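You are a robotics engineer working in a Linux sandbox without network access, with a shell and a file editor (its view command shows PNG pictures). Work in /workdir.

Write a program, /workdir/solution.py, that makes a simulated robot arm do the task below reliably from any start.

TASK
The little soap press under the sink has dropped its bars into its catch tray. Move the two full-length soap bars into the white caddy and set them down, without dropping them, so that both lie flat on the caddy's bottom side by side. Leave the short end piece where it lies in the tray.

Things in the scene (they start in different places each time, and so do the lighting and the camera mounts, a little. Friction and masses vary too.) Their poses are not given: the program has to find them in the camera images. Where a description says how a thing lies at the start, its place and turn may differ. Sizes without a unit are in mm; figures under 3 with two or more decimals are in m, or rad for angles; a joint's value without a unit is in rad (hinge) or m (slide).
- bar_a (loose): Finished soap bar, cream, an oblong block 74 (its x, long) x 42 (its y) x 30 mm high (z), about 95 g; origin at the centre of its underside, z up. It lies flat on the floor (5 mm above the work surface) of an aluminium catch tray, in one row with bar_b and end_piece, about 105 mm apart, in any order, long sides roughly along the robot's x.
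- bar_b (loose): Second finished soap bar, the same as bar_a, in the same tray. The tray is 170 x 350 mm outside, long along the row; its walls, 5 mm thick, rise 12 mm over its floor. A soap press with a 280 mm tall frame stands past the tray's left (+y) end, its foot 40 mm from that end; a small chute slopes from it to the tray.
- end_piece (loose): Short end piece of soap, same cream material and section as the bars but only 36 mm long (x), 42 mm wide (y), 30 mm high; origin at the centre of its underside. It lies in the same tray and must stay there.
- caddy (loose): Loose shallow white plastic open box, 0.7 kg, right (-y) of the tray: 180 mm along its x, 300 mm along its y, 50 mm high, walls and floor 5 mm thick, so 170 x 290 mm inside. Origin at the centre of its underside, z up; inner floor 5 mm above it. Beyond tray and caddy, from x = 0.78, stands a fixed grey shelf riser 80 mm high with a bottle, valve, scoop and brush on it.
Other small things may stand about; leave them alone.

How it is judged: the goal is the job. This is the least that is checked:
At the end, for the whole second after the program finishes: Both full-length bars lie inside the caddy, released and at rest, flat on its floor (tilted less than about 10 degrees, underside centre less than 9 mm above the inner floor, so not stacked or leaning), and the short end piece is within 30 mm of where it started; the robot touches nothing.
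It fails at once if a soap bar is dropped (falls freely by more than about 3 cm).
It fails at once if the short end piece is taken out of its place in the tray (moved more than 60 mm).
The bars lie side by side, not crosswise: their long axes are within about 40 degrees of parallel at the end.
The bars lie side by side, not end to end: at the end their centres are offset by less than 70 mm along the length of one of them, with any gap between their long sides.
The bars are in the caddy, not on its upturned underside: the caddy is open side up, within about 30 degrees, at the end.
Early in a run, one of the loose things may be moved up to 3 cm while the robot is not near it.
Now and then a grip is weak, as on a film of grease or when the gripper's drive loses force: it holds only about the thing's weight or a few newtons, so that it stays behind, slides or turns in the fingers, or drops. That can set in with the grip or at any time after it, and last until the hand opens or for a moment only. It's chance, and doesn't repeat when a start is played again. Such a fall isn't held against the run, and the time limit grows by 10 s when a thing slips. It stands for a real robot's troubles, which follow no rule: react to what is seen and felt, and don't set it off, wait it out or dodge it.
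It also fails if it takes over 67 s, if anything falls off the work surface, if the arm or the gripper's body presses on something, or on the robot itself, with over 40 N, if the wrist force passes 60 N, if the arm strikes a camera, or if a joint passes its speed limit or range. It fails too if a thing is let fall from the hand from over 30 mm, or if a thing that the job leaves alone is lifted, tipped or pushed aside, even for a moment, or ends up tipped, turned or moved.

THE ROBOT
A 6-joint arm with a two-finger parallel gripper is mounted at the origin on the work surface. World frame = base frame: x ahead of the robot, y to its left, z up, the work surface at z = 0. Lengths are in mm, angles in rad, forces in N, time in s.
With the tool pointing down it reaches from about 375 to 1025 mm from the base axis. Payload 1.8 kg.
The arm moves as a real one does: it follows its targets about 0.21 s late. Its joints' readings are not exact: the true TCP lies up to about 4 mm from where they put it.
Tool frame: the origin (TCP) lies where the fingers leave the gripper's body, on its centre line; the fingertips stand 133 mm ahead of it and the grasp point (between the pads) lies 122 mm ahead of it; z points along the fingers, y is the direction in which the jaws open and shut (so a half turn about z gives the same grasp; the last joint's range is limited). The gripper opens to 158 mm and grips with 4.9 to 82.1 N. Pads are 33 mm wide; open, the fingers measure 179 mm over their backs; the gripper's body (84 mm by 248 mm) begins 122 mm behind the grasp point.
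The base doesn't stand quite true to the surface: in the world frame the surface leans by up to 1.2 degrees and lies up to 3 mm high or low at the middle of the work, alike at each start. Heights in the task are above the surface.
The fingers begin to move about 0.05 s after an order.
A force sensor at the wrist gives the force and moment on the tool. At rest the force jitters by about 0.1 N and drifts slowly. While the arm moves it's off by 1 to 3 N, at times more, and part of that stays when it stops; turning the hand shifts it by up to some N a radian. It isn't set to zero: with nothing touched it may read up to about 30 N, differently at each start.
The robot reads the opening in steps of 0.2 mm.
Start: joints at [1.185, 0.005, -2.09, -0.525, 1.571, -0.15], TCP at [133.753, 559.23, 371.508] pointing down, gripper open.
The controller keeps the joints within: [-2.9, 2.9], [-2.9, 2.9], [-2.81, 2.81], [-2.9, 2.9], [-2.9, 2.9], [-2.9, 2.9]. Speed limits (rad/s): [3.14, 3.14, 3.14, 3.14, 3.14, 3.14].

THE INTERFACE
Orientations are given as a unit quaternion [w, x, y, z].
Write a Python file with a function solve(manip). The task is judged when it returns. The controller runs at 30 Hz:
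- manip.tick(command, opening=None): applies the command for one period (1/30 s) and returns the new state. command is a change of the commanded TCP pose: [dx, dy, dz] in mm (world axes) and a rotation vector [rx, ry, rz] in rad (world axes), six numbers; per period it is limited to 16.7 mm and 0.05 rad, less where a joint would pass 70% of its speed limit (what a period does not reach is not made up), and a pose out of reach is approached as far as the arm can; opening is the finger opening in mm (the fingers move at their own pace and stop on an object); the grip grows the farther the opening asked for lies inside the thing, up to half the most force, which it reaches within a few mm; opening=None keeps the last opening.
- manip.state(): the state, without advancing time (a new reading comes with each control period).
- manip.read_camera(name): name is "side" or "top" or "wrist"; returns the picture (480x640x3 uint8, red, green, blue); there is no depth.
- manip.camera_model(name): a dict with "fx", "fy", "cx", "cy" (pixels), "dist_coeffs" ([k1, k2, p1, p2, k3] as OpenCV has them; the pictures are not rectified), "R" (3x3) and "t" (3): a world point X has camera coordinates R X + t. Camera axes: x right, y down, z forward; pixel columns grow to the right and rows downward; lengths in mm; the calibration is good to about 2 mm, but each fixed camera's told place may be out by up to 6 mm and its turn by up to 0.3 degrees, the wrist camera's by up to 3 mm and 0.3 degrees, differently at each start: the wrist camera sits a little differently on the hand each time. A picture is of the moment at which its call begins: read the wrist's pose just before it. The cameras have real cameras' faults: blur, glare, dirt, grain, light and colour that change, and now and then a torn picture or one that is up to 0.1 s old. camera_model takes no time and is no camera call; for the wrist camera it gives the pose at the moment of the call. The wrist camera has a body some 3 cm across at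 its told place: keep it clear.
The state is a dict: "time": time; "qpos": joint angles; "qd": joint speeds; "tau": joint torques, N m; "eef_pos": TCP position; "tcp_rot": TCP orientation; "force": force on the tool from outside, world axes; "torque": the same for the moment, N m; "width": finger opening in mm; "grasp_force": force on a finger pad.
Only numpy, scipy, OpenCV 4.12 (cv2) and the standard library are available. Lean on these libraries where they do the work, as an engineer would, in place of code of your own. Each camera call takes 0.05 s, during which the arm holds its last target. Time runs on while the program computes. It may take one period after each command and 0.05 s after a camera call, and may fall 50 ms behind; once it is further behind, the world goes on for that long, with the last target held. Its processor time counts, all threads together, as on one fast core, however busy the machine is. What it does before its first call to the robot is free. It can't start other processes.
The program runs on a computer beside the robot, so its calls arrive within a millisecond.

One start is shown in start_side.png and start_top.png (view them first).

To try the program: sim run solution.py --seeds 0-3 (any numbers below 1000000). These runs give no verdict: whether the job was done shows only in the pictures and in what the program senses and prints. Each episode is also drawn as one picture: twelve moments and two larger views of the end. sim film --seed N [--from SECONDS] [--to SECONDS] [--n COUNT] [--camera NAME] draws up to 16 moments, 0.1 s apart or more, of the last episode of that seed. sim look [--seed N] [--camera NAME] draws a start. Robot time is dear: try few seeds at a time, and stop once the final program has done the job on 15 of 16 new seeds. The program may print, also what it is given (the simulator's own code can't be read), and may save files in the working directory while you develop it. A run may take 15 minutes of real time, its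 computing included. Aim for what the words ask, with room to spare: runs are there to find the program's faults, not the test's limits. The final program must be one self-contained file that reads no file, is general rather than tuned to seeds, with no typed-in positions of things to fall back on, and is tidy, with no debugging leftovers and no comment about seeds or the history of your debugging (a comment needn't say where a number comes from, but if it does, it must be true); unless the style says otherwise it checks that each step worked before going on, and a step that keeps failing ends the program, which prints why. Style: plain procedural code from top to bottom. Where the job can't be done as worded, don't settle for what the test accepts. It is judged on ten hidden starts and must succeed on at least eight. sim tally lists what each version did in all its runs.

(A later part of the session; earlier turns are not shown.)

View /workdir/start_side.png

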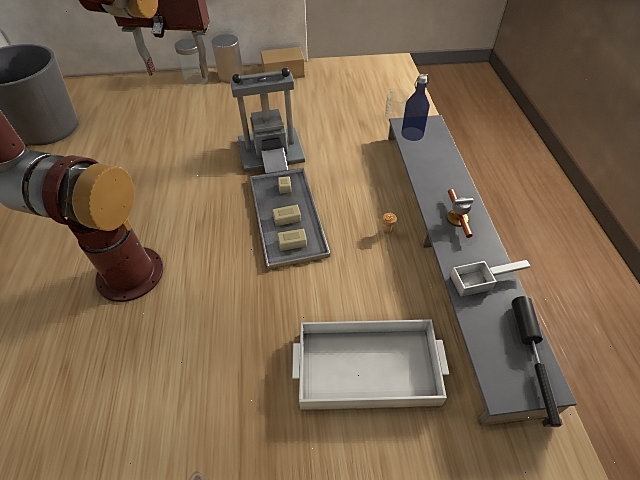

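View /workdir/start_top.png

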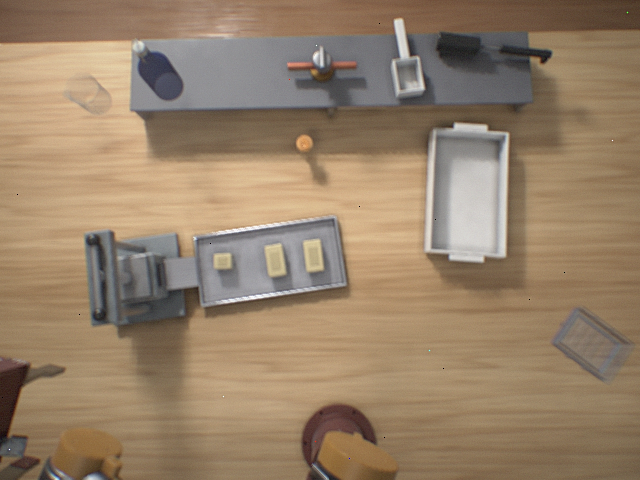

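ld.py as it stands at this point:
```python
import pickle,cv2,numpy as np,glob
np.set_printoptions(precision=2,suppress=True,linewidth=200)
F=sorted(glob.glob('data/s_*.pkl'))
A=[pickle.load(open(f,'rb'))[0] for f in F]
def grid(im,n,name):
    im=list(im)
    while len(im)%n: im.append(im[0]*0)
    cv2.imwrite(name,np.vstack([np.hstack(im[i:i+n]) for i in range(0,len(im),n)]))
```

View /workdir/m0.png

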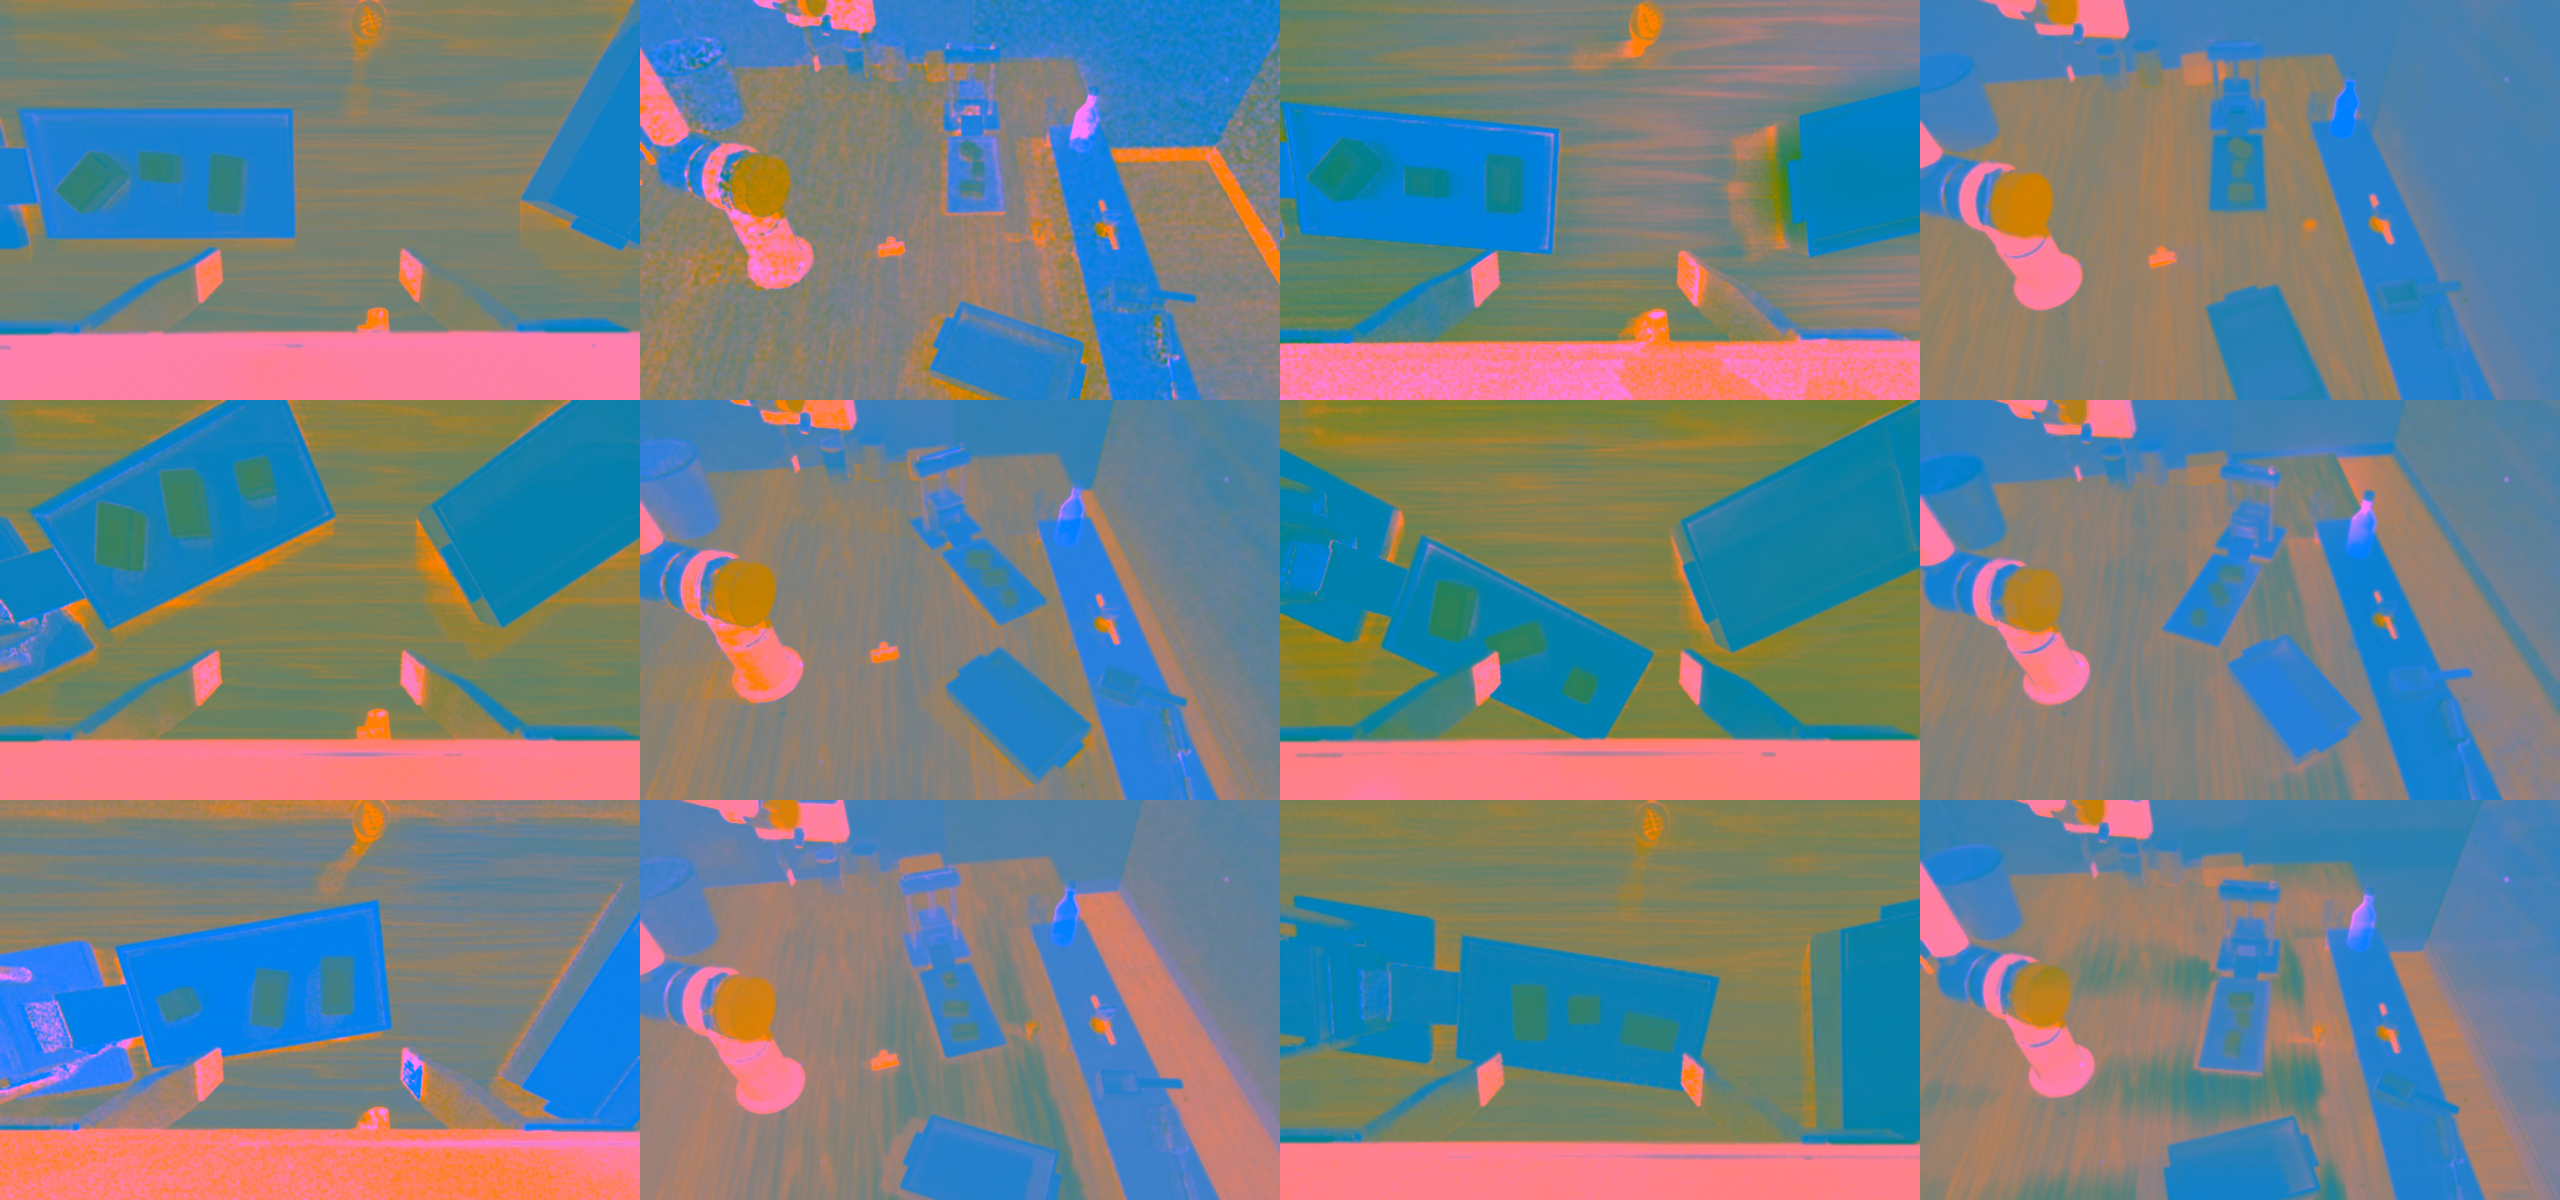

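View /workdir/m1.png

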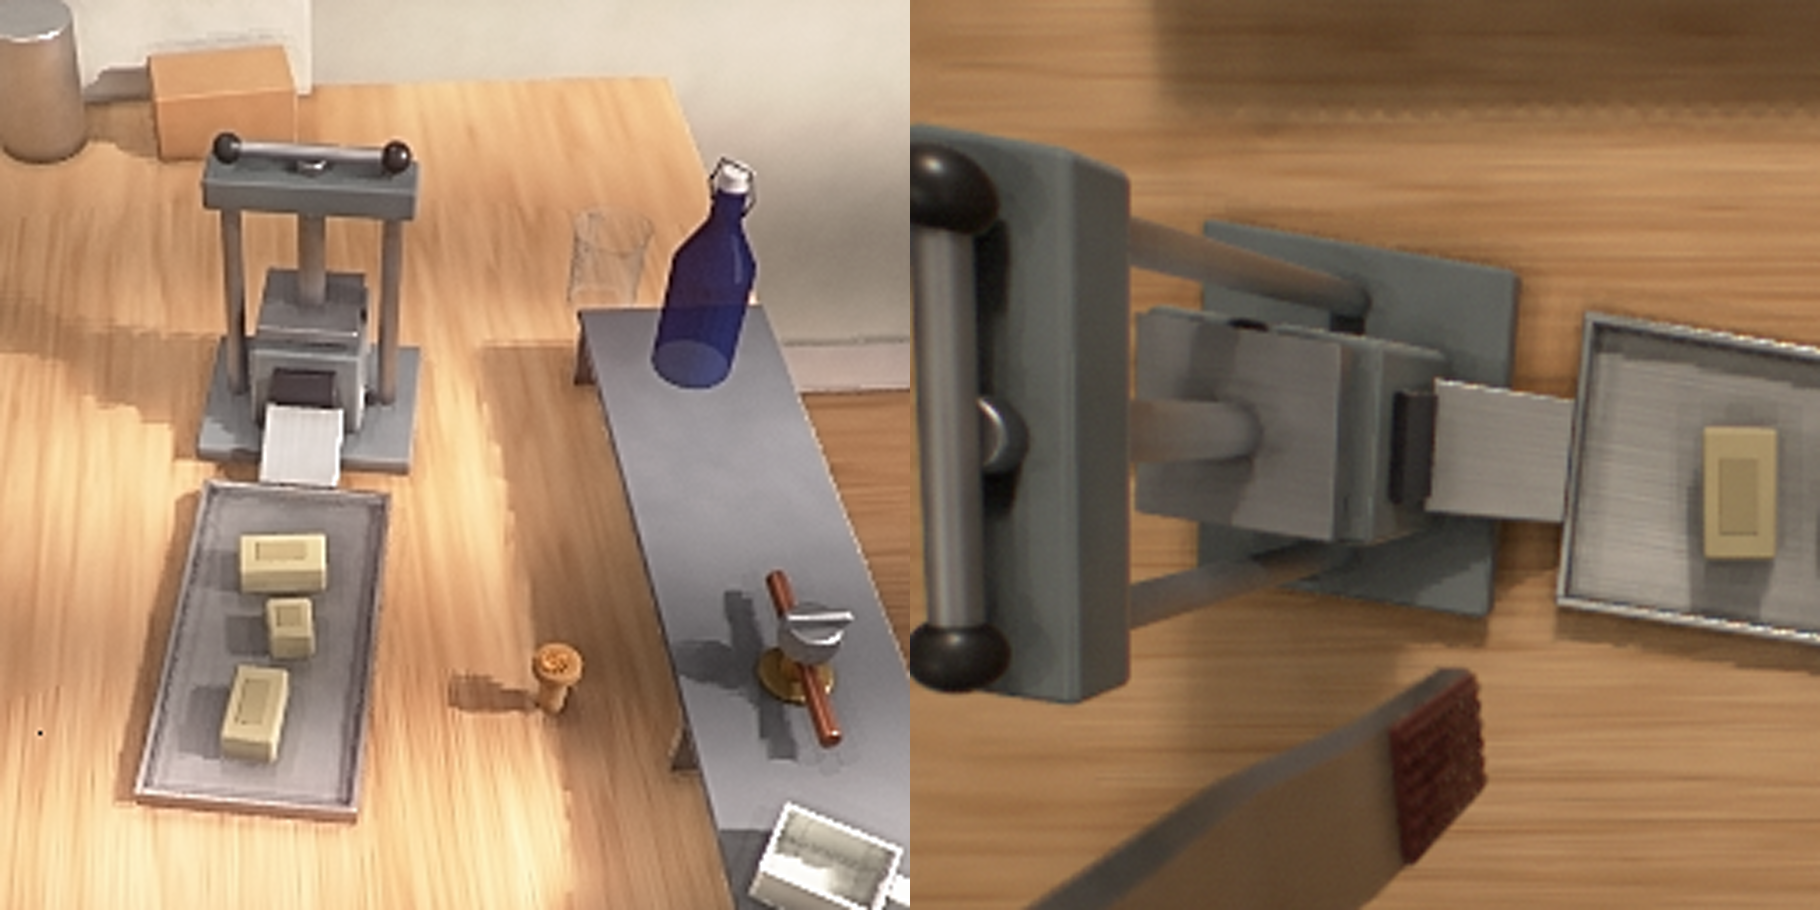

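```bash
cd /workdir; python3 -c "
from ld import *
a=A[8]
def ray(c,p):
    K=np.array([[c['fx'],0,c['cx']],[0,c['fy'],c['cy']],[0,0,1]]); q=cv2.undistortPoints(np.array([[p]],float),K,c['dist_coeffs'])[0,0]
    d=c['R'].T@np.r_[q,1]; return -c['R'].T@c['t'],d/np.linalg.norm(d)
def tri(*r):
    M=sum(np.eye(3)-np.outer(d,d) for o,d in r); b=sum((np.eye(3)-np.outer(d,d))@o for o,d in r); return np.linalg.solve(M,b)
S=lambda x,y:ray(a[1][2],(239.6+x/3.5,39.6+y/3.5)); W=lambda x,y:ray(a[4][2],(59.6+(x-910)/3.5,59.6+y/3.5))
for n,s,w in [('beamtop',(204,180),(1075,702)),('beambot',(204,208),(1128,680)),('knob',(227,148),(958,657)),('platen',(257,332),(1335,540)),('mould',(250,348),(1375,542)),('tray1',(203,483),(1558,603)),('tray2',(390,492),(1586,313)),('chute',(264,406),(1427,511))]: print(n,tri(S(*s),W(*w)))
print(tri(S(558,660),ray(a[5][2],(371,18))))
from scipy.spatial.transform import Rotation as Ro
for a in A:
    s,c=a[5][1:3]; R=Ro.from_quat(s['tcp_rot'],scalar_first=True).as_matrix(); print(R.T@(-c['R'].T@c['t']-s['eef_pos']), R.T@c['R'][2],c['fx'])
import time
t=time.time(); x=cv2.matchTemplate(np.random.rand(200,300).astype('f'),np.random.rand(70,70).astype('f'),cv2.TM_CCORR);print(time.time()-t)
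"
```

```text
beamtop [435.94 413.38 272.49]
beambot [435.   416.84 244.12]
knob [455.54 431.54 290.23]
platen [473.81 393.29 135.3 ]
mould [469.57 378.99 128.31]
tray1 [421.55 325.36  20.76]
tray2 [586.39 298.95  26.8 ]
chute [479.28 380.57  62.21]
[698.91  67.07  56.42]
[ 75.81   8.49 -93.71] [-0.22 -0.    0.98] 268.5133333333333
[ 75.81   8.49 -93.71] [-0.22 -0.    0.98] 268.5133333333333
[ 75.81   8.49 -93.71] [-0.22 -0.    0.98] 268.5133333333333
[ 75.8    8.48 -93.7 ] [-0.22 -0.    0.98] 268.5133333333333
[ 75.81   8.49 -93.71] [-0.22 -0.    0.98] 268.5133333333333
[ 75.81   8.49 -93.71] [-0.22 -0.    0.98] 268.5133333333333
[ 75.8    8.48 -93.71] [-0.22 -0.    0.98] 268.5133333333333
[ 75.81   8.48 -93.71] [-0.22 -0.    0.98] 268.5133333333333
[ 75.8    8.48 -93.7 ] [-0.22 -0.    0.98] 268.5133333333333
[ 75.8    8.49 -93.71] [-0.22 -0.    0.98] 268.5133333333333
[ 75.8    8.49 -93.7 ] [-0.22 -0.    0.98] 268.5133333333333
[ 75.81   8.49 -93.71] [-0.22 -0.    0.98] 268.5133333333333
0.004891872406005859
```

```bash
cd /workdir; cat > vis.py <<'E'
import cv2
import numpy as np

TRAY = (170.0, 350.0, 17.0)
CADDY = (180.0, 300.0, 50.0)
SHELF_X = 780.0

def turn(yaw):
    return np.array([[np.cos(yaw), -np.sin(yaw)], [np.sin(yaw), np.cos(yaw)]])

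def project(cam, points):
    p = points @ np.asarray(cam["R"]).T + cam["t"]
    x, y = p[..., 0] / p[..., 2], p[..., 1] / p[..., 2]
    k1, k2, p1, p2, k3 = cam["dist_coeffs"]
    r2 = x * x + y * y
    gain = 1 + r2 * (k1 + r2 * (k2 + r2 * k3))
    return np.stack([cam["fx"] * (x * gain + 2 * p1 * x * y + p2 * (r2 + 2 * x * x)) + cam["cx"],
                     cam["fy"] * (y * gain + 2 * p2 * x * y + p1 * (r2 + 2 * y * y)) + cam["cy"]], -1)

def log_colour(picture):
    smooth = cv2.GaussianBlur(picture.astype(np.float32), (0, 0), 0.8)
    return np.log(smooth + 4)

def sample(image, pixels):
    return cv2.remap(image, pixels.astype(np.float32), None, cv2.INTER_LINEAR, borderMode=cv2.BORDER_REPLICATE)

def plane(low, high, z, step):
    x, y = np.meshgrid(np.arange(low[0], high[0], step), np.arange(low[1], high[1], step))
    return np.dstack([x, y, np.full_like(x, z)])

def rim_evidence(views, grid):
    total = 0
    for cam, colour in views:
        flat = sample(colour, project(cam, grid))
        light = flat.mean(2)
        warm = cv2.GaussianBlur(flat[..., 0] - flat[..., 2], (0, 0), 0.8)
        edges = 0
        for channel in (light, warm):
            g = cv2.Sobel(channel, cv2.CV_32F, 1, 0) + 1j * cv2.Sobel(channel, cv2.CV_32F, 0, 1)
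            edges = edges + g * g / (np.abs(g) ** 2 + (3 * np.median(np.abs(g))) ** 2 + 1e-6)
        lo, hi = np.percentile(warm, [8, 60])
        grey = np.clip((hi - warm) / (hi - lo + 1e-6), 0, 1)
        total = total + np.dstack([edges.real / 2, edges.imag / 2, grey])
    return (total / len(views)).astype(np.float32)

def rim_template(size, yaw, step):
    n = int((np.hypot(size[0], size[1]) / 2 + 12) / step)
    local = (np.dstack(np.meshgrid(*[np.arange(-n, n + 1) * step] * 2)) @ turn(yaw))
    dx, dy = np.moveaxis(np.abs(local) - np.array(size[:2]) / 2, 2, 0)
    d = np.maximum(dx, dy)
    rim = np.exp(-0.5 * ((d + 2) / 3) ** 2)
    rim = rim / rim.sum() * np.where(dx > dy, 1, -1)
    inside, outside = (d < -4) & (d > -24), (d > 4) & (d < 24)
    return np.dstack([rim * np.cos(2 * yaw), rim * np.sin(2 * yaw),
                      0.5 * (inside / inside.sum() - outside / outside.sum())]).astype(np.float32)

def match_box(views, size, low, high, yaws, step):
    margin = int((np.hypot(size[0], size[1]) / 2 + 12) / step) * step
    evidence = rim_evidence(views, plane(np.subtract(low, margin), np.add(high, margin), size[2], step))
    best = (-np.inf, None)
    for yaw in yaws:
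        _, score, _, at = cv2.minMaxLoc(cv2.matchTemplate(evidence, rim_template(size, yaw, step), cv2.TM_CCORR))
        if score > best[0]:
            best = (score, np.r_[low + step * np.array(at), yaw])
    return best
E
cat > t1.py <<'E'
from ld import *; from vis import *; import time
cv2.setNumThreads(1)
def box(size,p,z): 
    q=np.array([[1,1],[1,-1],[-1,-1],[-1,1]])*np.array(size[:2])/2@turn(p[2]).T+p[:2]; return np.c_[q,[z]*4]
out=[]
for a in A:
    V=[(a[k][2],log_colour(a[k][3])) for k in (0,1)]
    t=time.time()
    s1,tr=match_box(V,TRAY,(330,0),(720,450),np.radians(np.arange(-48,49,3)),4.)
    s2,ca=match_box(V,CADDY,(330,-520),(720,-50),np.radians(np.arange(-90,90,3)),4.)
    print(round(s1,2),tr,round(s2,2),ca,round(time.time()-t,2),end=' | ')
    for v in V:
        s,p=match_box([v],TRAY,(330,0),(720,450),np.radians(np.arange(-48,49,3)),4.); print(round(s,2),p-tr,end='')
        s,p=match_box([v],CADDY,(330,-520),(720,-50),np.radians(np.arange(-90,90,3)),4.); print(round(s,2),p-ca,end='')
    print()
    im=a[4][3][:,:,::-1].copy()
    for S,p in((TRAY,tr),(CADDY,ca)): cv2.polylines(im,[project(a[4][2],box(S,p,S[2])).round().astype(int)],True,(0,255,0))
    out.append(im[:350])
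grid(out,3,'m0.png')
for a in A:
    c=a[5][2]; L=log_colour(a[5][3]); U=np.dstack([L[...,0]-L[...,1],L[...,1]-L[...,2]])
    V=[(a[k][2],log_colour(a[k][3])) for k in (0,1)]
    s1,tr=match_box(V,TRAY,(330,0),(720,450),np.radians(np.arange(-48,49,3)),4.)
    g=plane((-60,-140),(60,140),20,2.); g[...,:2]=g[...,:2]@turn(tr[2]).T+tr[:2]
    X=sample(U,project(c,g)).reshape(-1,2); gr=np.median(X,0); so=np.median(X[X[:,1]>np.percentile(X[:,1],88)],0); wo=np.median(U[:240].reshape(-1,2),0)
    print(gr,so-gr,wo-gr,(wo-gr)[1]/(wo-gr)[0])
E
python3 t1.py
```

View /workdir/m0.png

```text
1.0 [530. 328.   0.] 0.94 [ 578.   -308.      1.15] 2.65 | 1.13 [0. 0. 0.]1.07 [-4.  8.  0.]0.88 [ 0. -4.  0.]0.97 [ 0. -4.  0.]
0.95 [526.  356.   -0.1] 0.93 [ 522.   -264.      0.21] 2.78 | 1.11 [-4.  8.  0.]1.02 [0. 0. 0.]1.06 [  4. -12.   0.]1.04 [  4. -20.   0.]
1.04 [614.   288.     0.42] 1.03 [ 606.   -180.      0.63] 3.23 | 1.1 [0. 0. 0.]1.05 [0. 0. 0.]1.0 [ 0. -4.  0.]1.02 [0. 0. 0.]
1.08 [586.   256.    -0.26] 1.01 [ 574.   -232.     -0.94] 2.47 | 1.05 [0. 0. 0.]1.0 [4. 4. 0.]1.11 [-4. -4.  0.]1.06 [4. 0. 0.]
1.03 [526.   180.    -0.16] 0.97 [ 550.   -200.      1.15] 2.89 | 1.08 [-4.  0.  0.]0.99 [ 0. -4.  0.]1.08 [4. 4. 0.]0.96 [0. 0. 0.]
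1.13 [430.   236.    -0.47] 1.0 [ 590.   -144.      0.47] 2.41 | 1.19 [0. 0. 0.]1.07 [0. 0. 0.]1.08 [-4. -4.  0.]0.94 [0. 0. 0.]
1.18 [514.   204.     0.16] 0.88 [ 502.  -312.     1.1] 2.68 | 1.19 [0. 4. 0.]0.94 [-4.  8.  0.]1.18 [0. 0. 0.]0.99 [ 0.   -4.    0.05]
1.09 [418.   220.     0.16] 0.93 [ 466.   -272.      0.16] 2.43 | 1.15 [0. 4. 0.]1.0 [0. 4. 0.]1.13 [ 0. -8.  0.]0.97 [ 0.   -8.    0.05]
0.85 [474.   144.    -0.16] 0.55 [ 466.   -316.     -1.36] 2.43 | 0.88 [-4.  0.  0.]0.38 [-4.  8.  0.]0.99 [ 4. -4.  0.]0.84 [4. 0. 0.]
1.12 [478.   144.    -0.52] 0.95 [ 450.  -232.     1.1] 2.39 | 1.18 [4. 0. 0.]1.06 [0. 0. 0.]1.09 [0. 4. 0.]0.85 [0. 0. 0.]
0.87 [454.   112.    -0.31] 0.81 [ 538.   -232.     -1.52] 3.26 | 0.84 [4. 4. 0.]0.85 [8. 8. 0.]1.06 [-8.    0.    0.05]0.95 [-4. -4.  0.]
1.05 [450.   224.    -0.42] 1.01 [ 610.   -212.      0.42] 2.38 | 1.12 [4. 4. 0.]1.07 [4. 4. 0.]1.11 [-4.  0.  0.]1.01 [ 0. -4.  0.]
[0.13 0.08] [0.04 0.28] [0.17 0.31] 1.7548982
[0.1  0.11] [0.1  0.26] [0.29 0.28] 0.97083336
[0.17 0.03] [0.07 0.3 ] [0.14 0.28] 2.0371623
[0.13 0.12] [0.09 0.26] [0.07 0.07] 0.9487911
[0.1  0.01] [0.07 0.24] [0.07 0.06] 0.9047576
[-0.   -0.01] [0.08 0.27] [0.23 0.3 ] 1.3003117
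[0.21 0.07] [0.12 0.32] [0.22 0.32] 1.4914119
[0.14 0.05] [0.1  0.24] [0.25 0.26] 1.0582169
[0.07 0.1 ] [0.07 0.23] [0.22 0.28] 1.276161
[0.13 0.04] [0.08 0.28] [0.2  0.31] 1.5145715
[0.17 0.02] [0.05 0.24] [0.11 0.17] 1.5235311
[0.12 0.04] [0.1 0.3] [0.24 0.31] 1.311712
```

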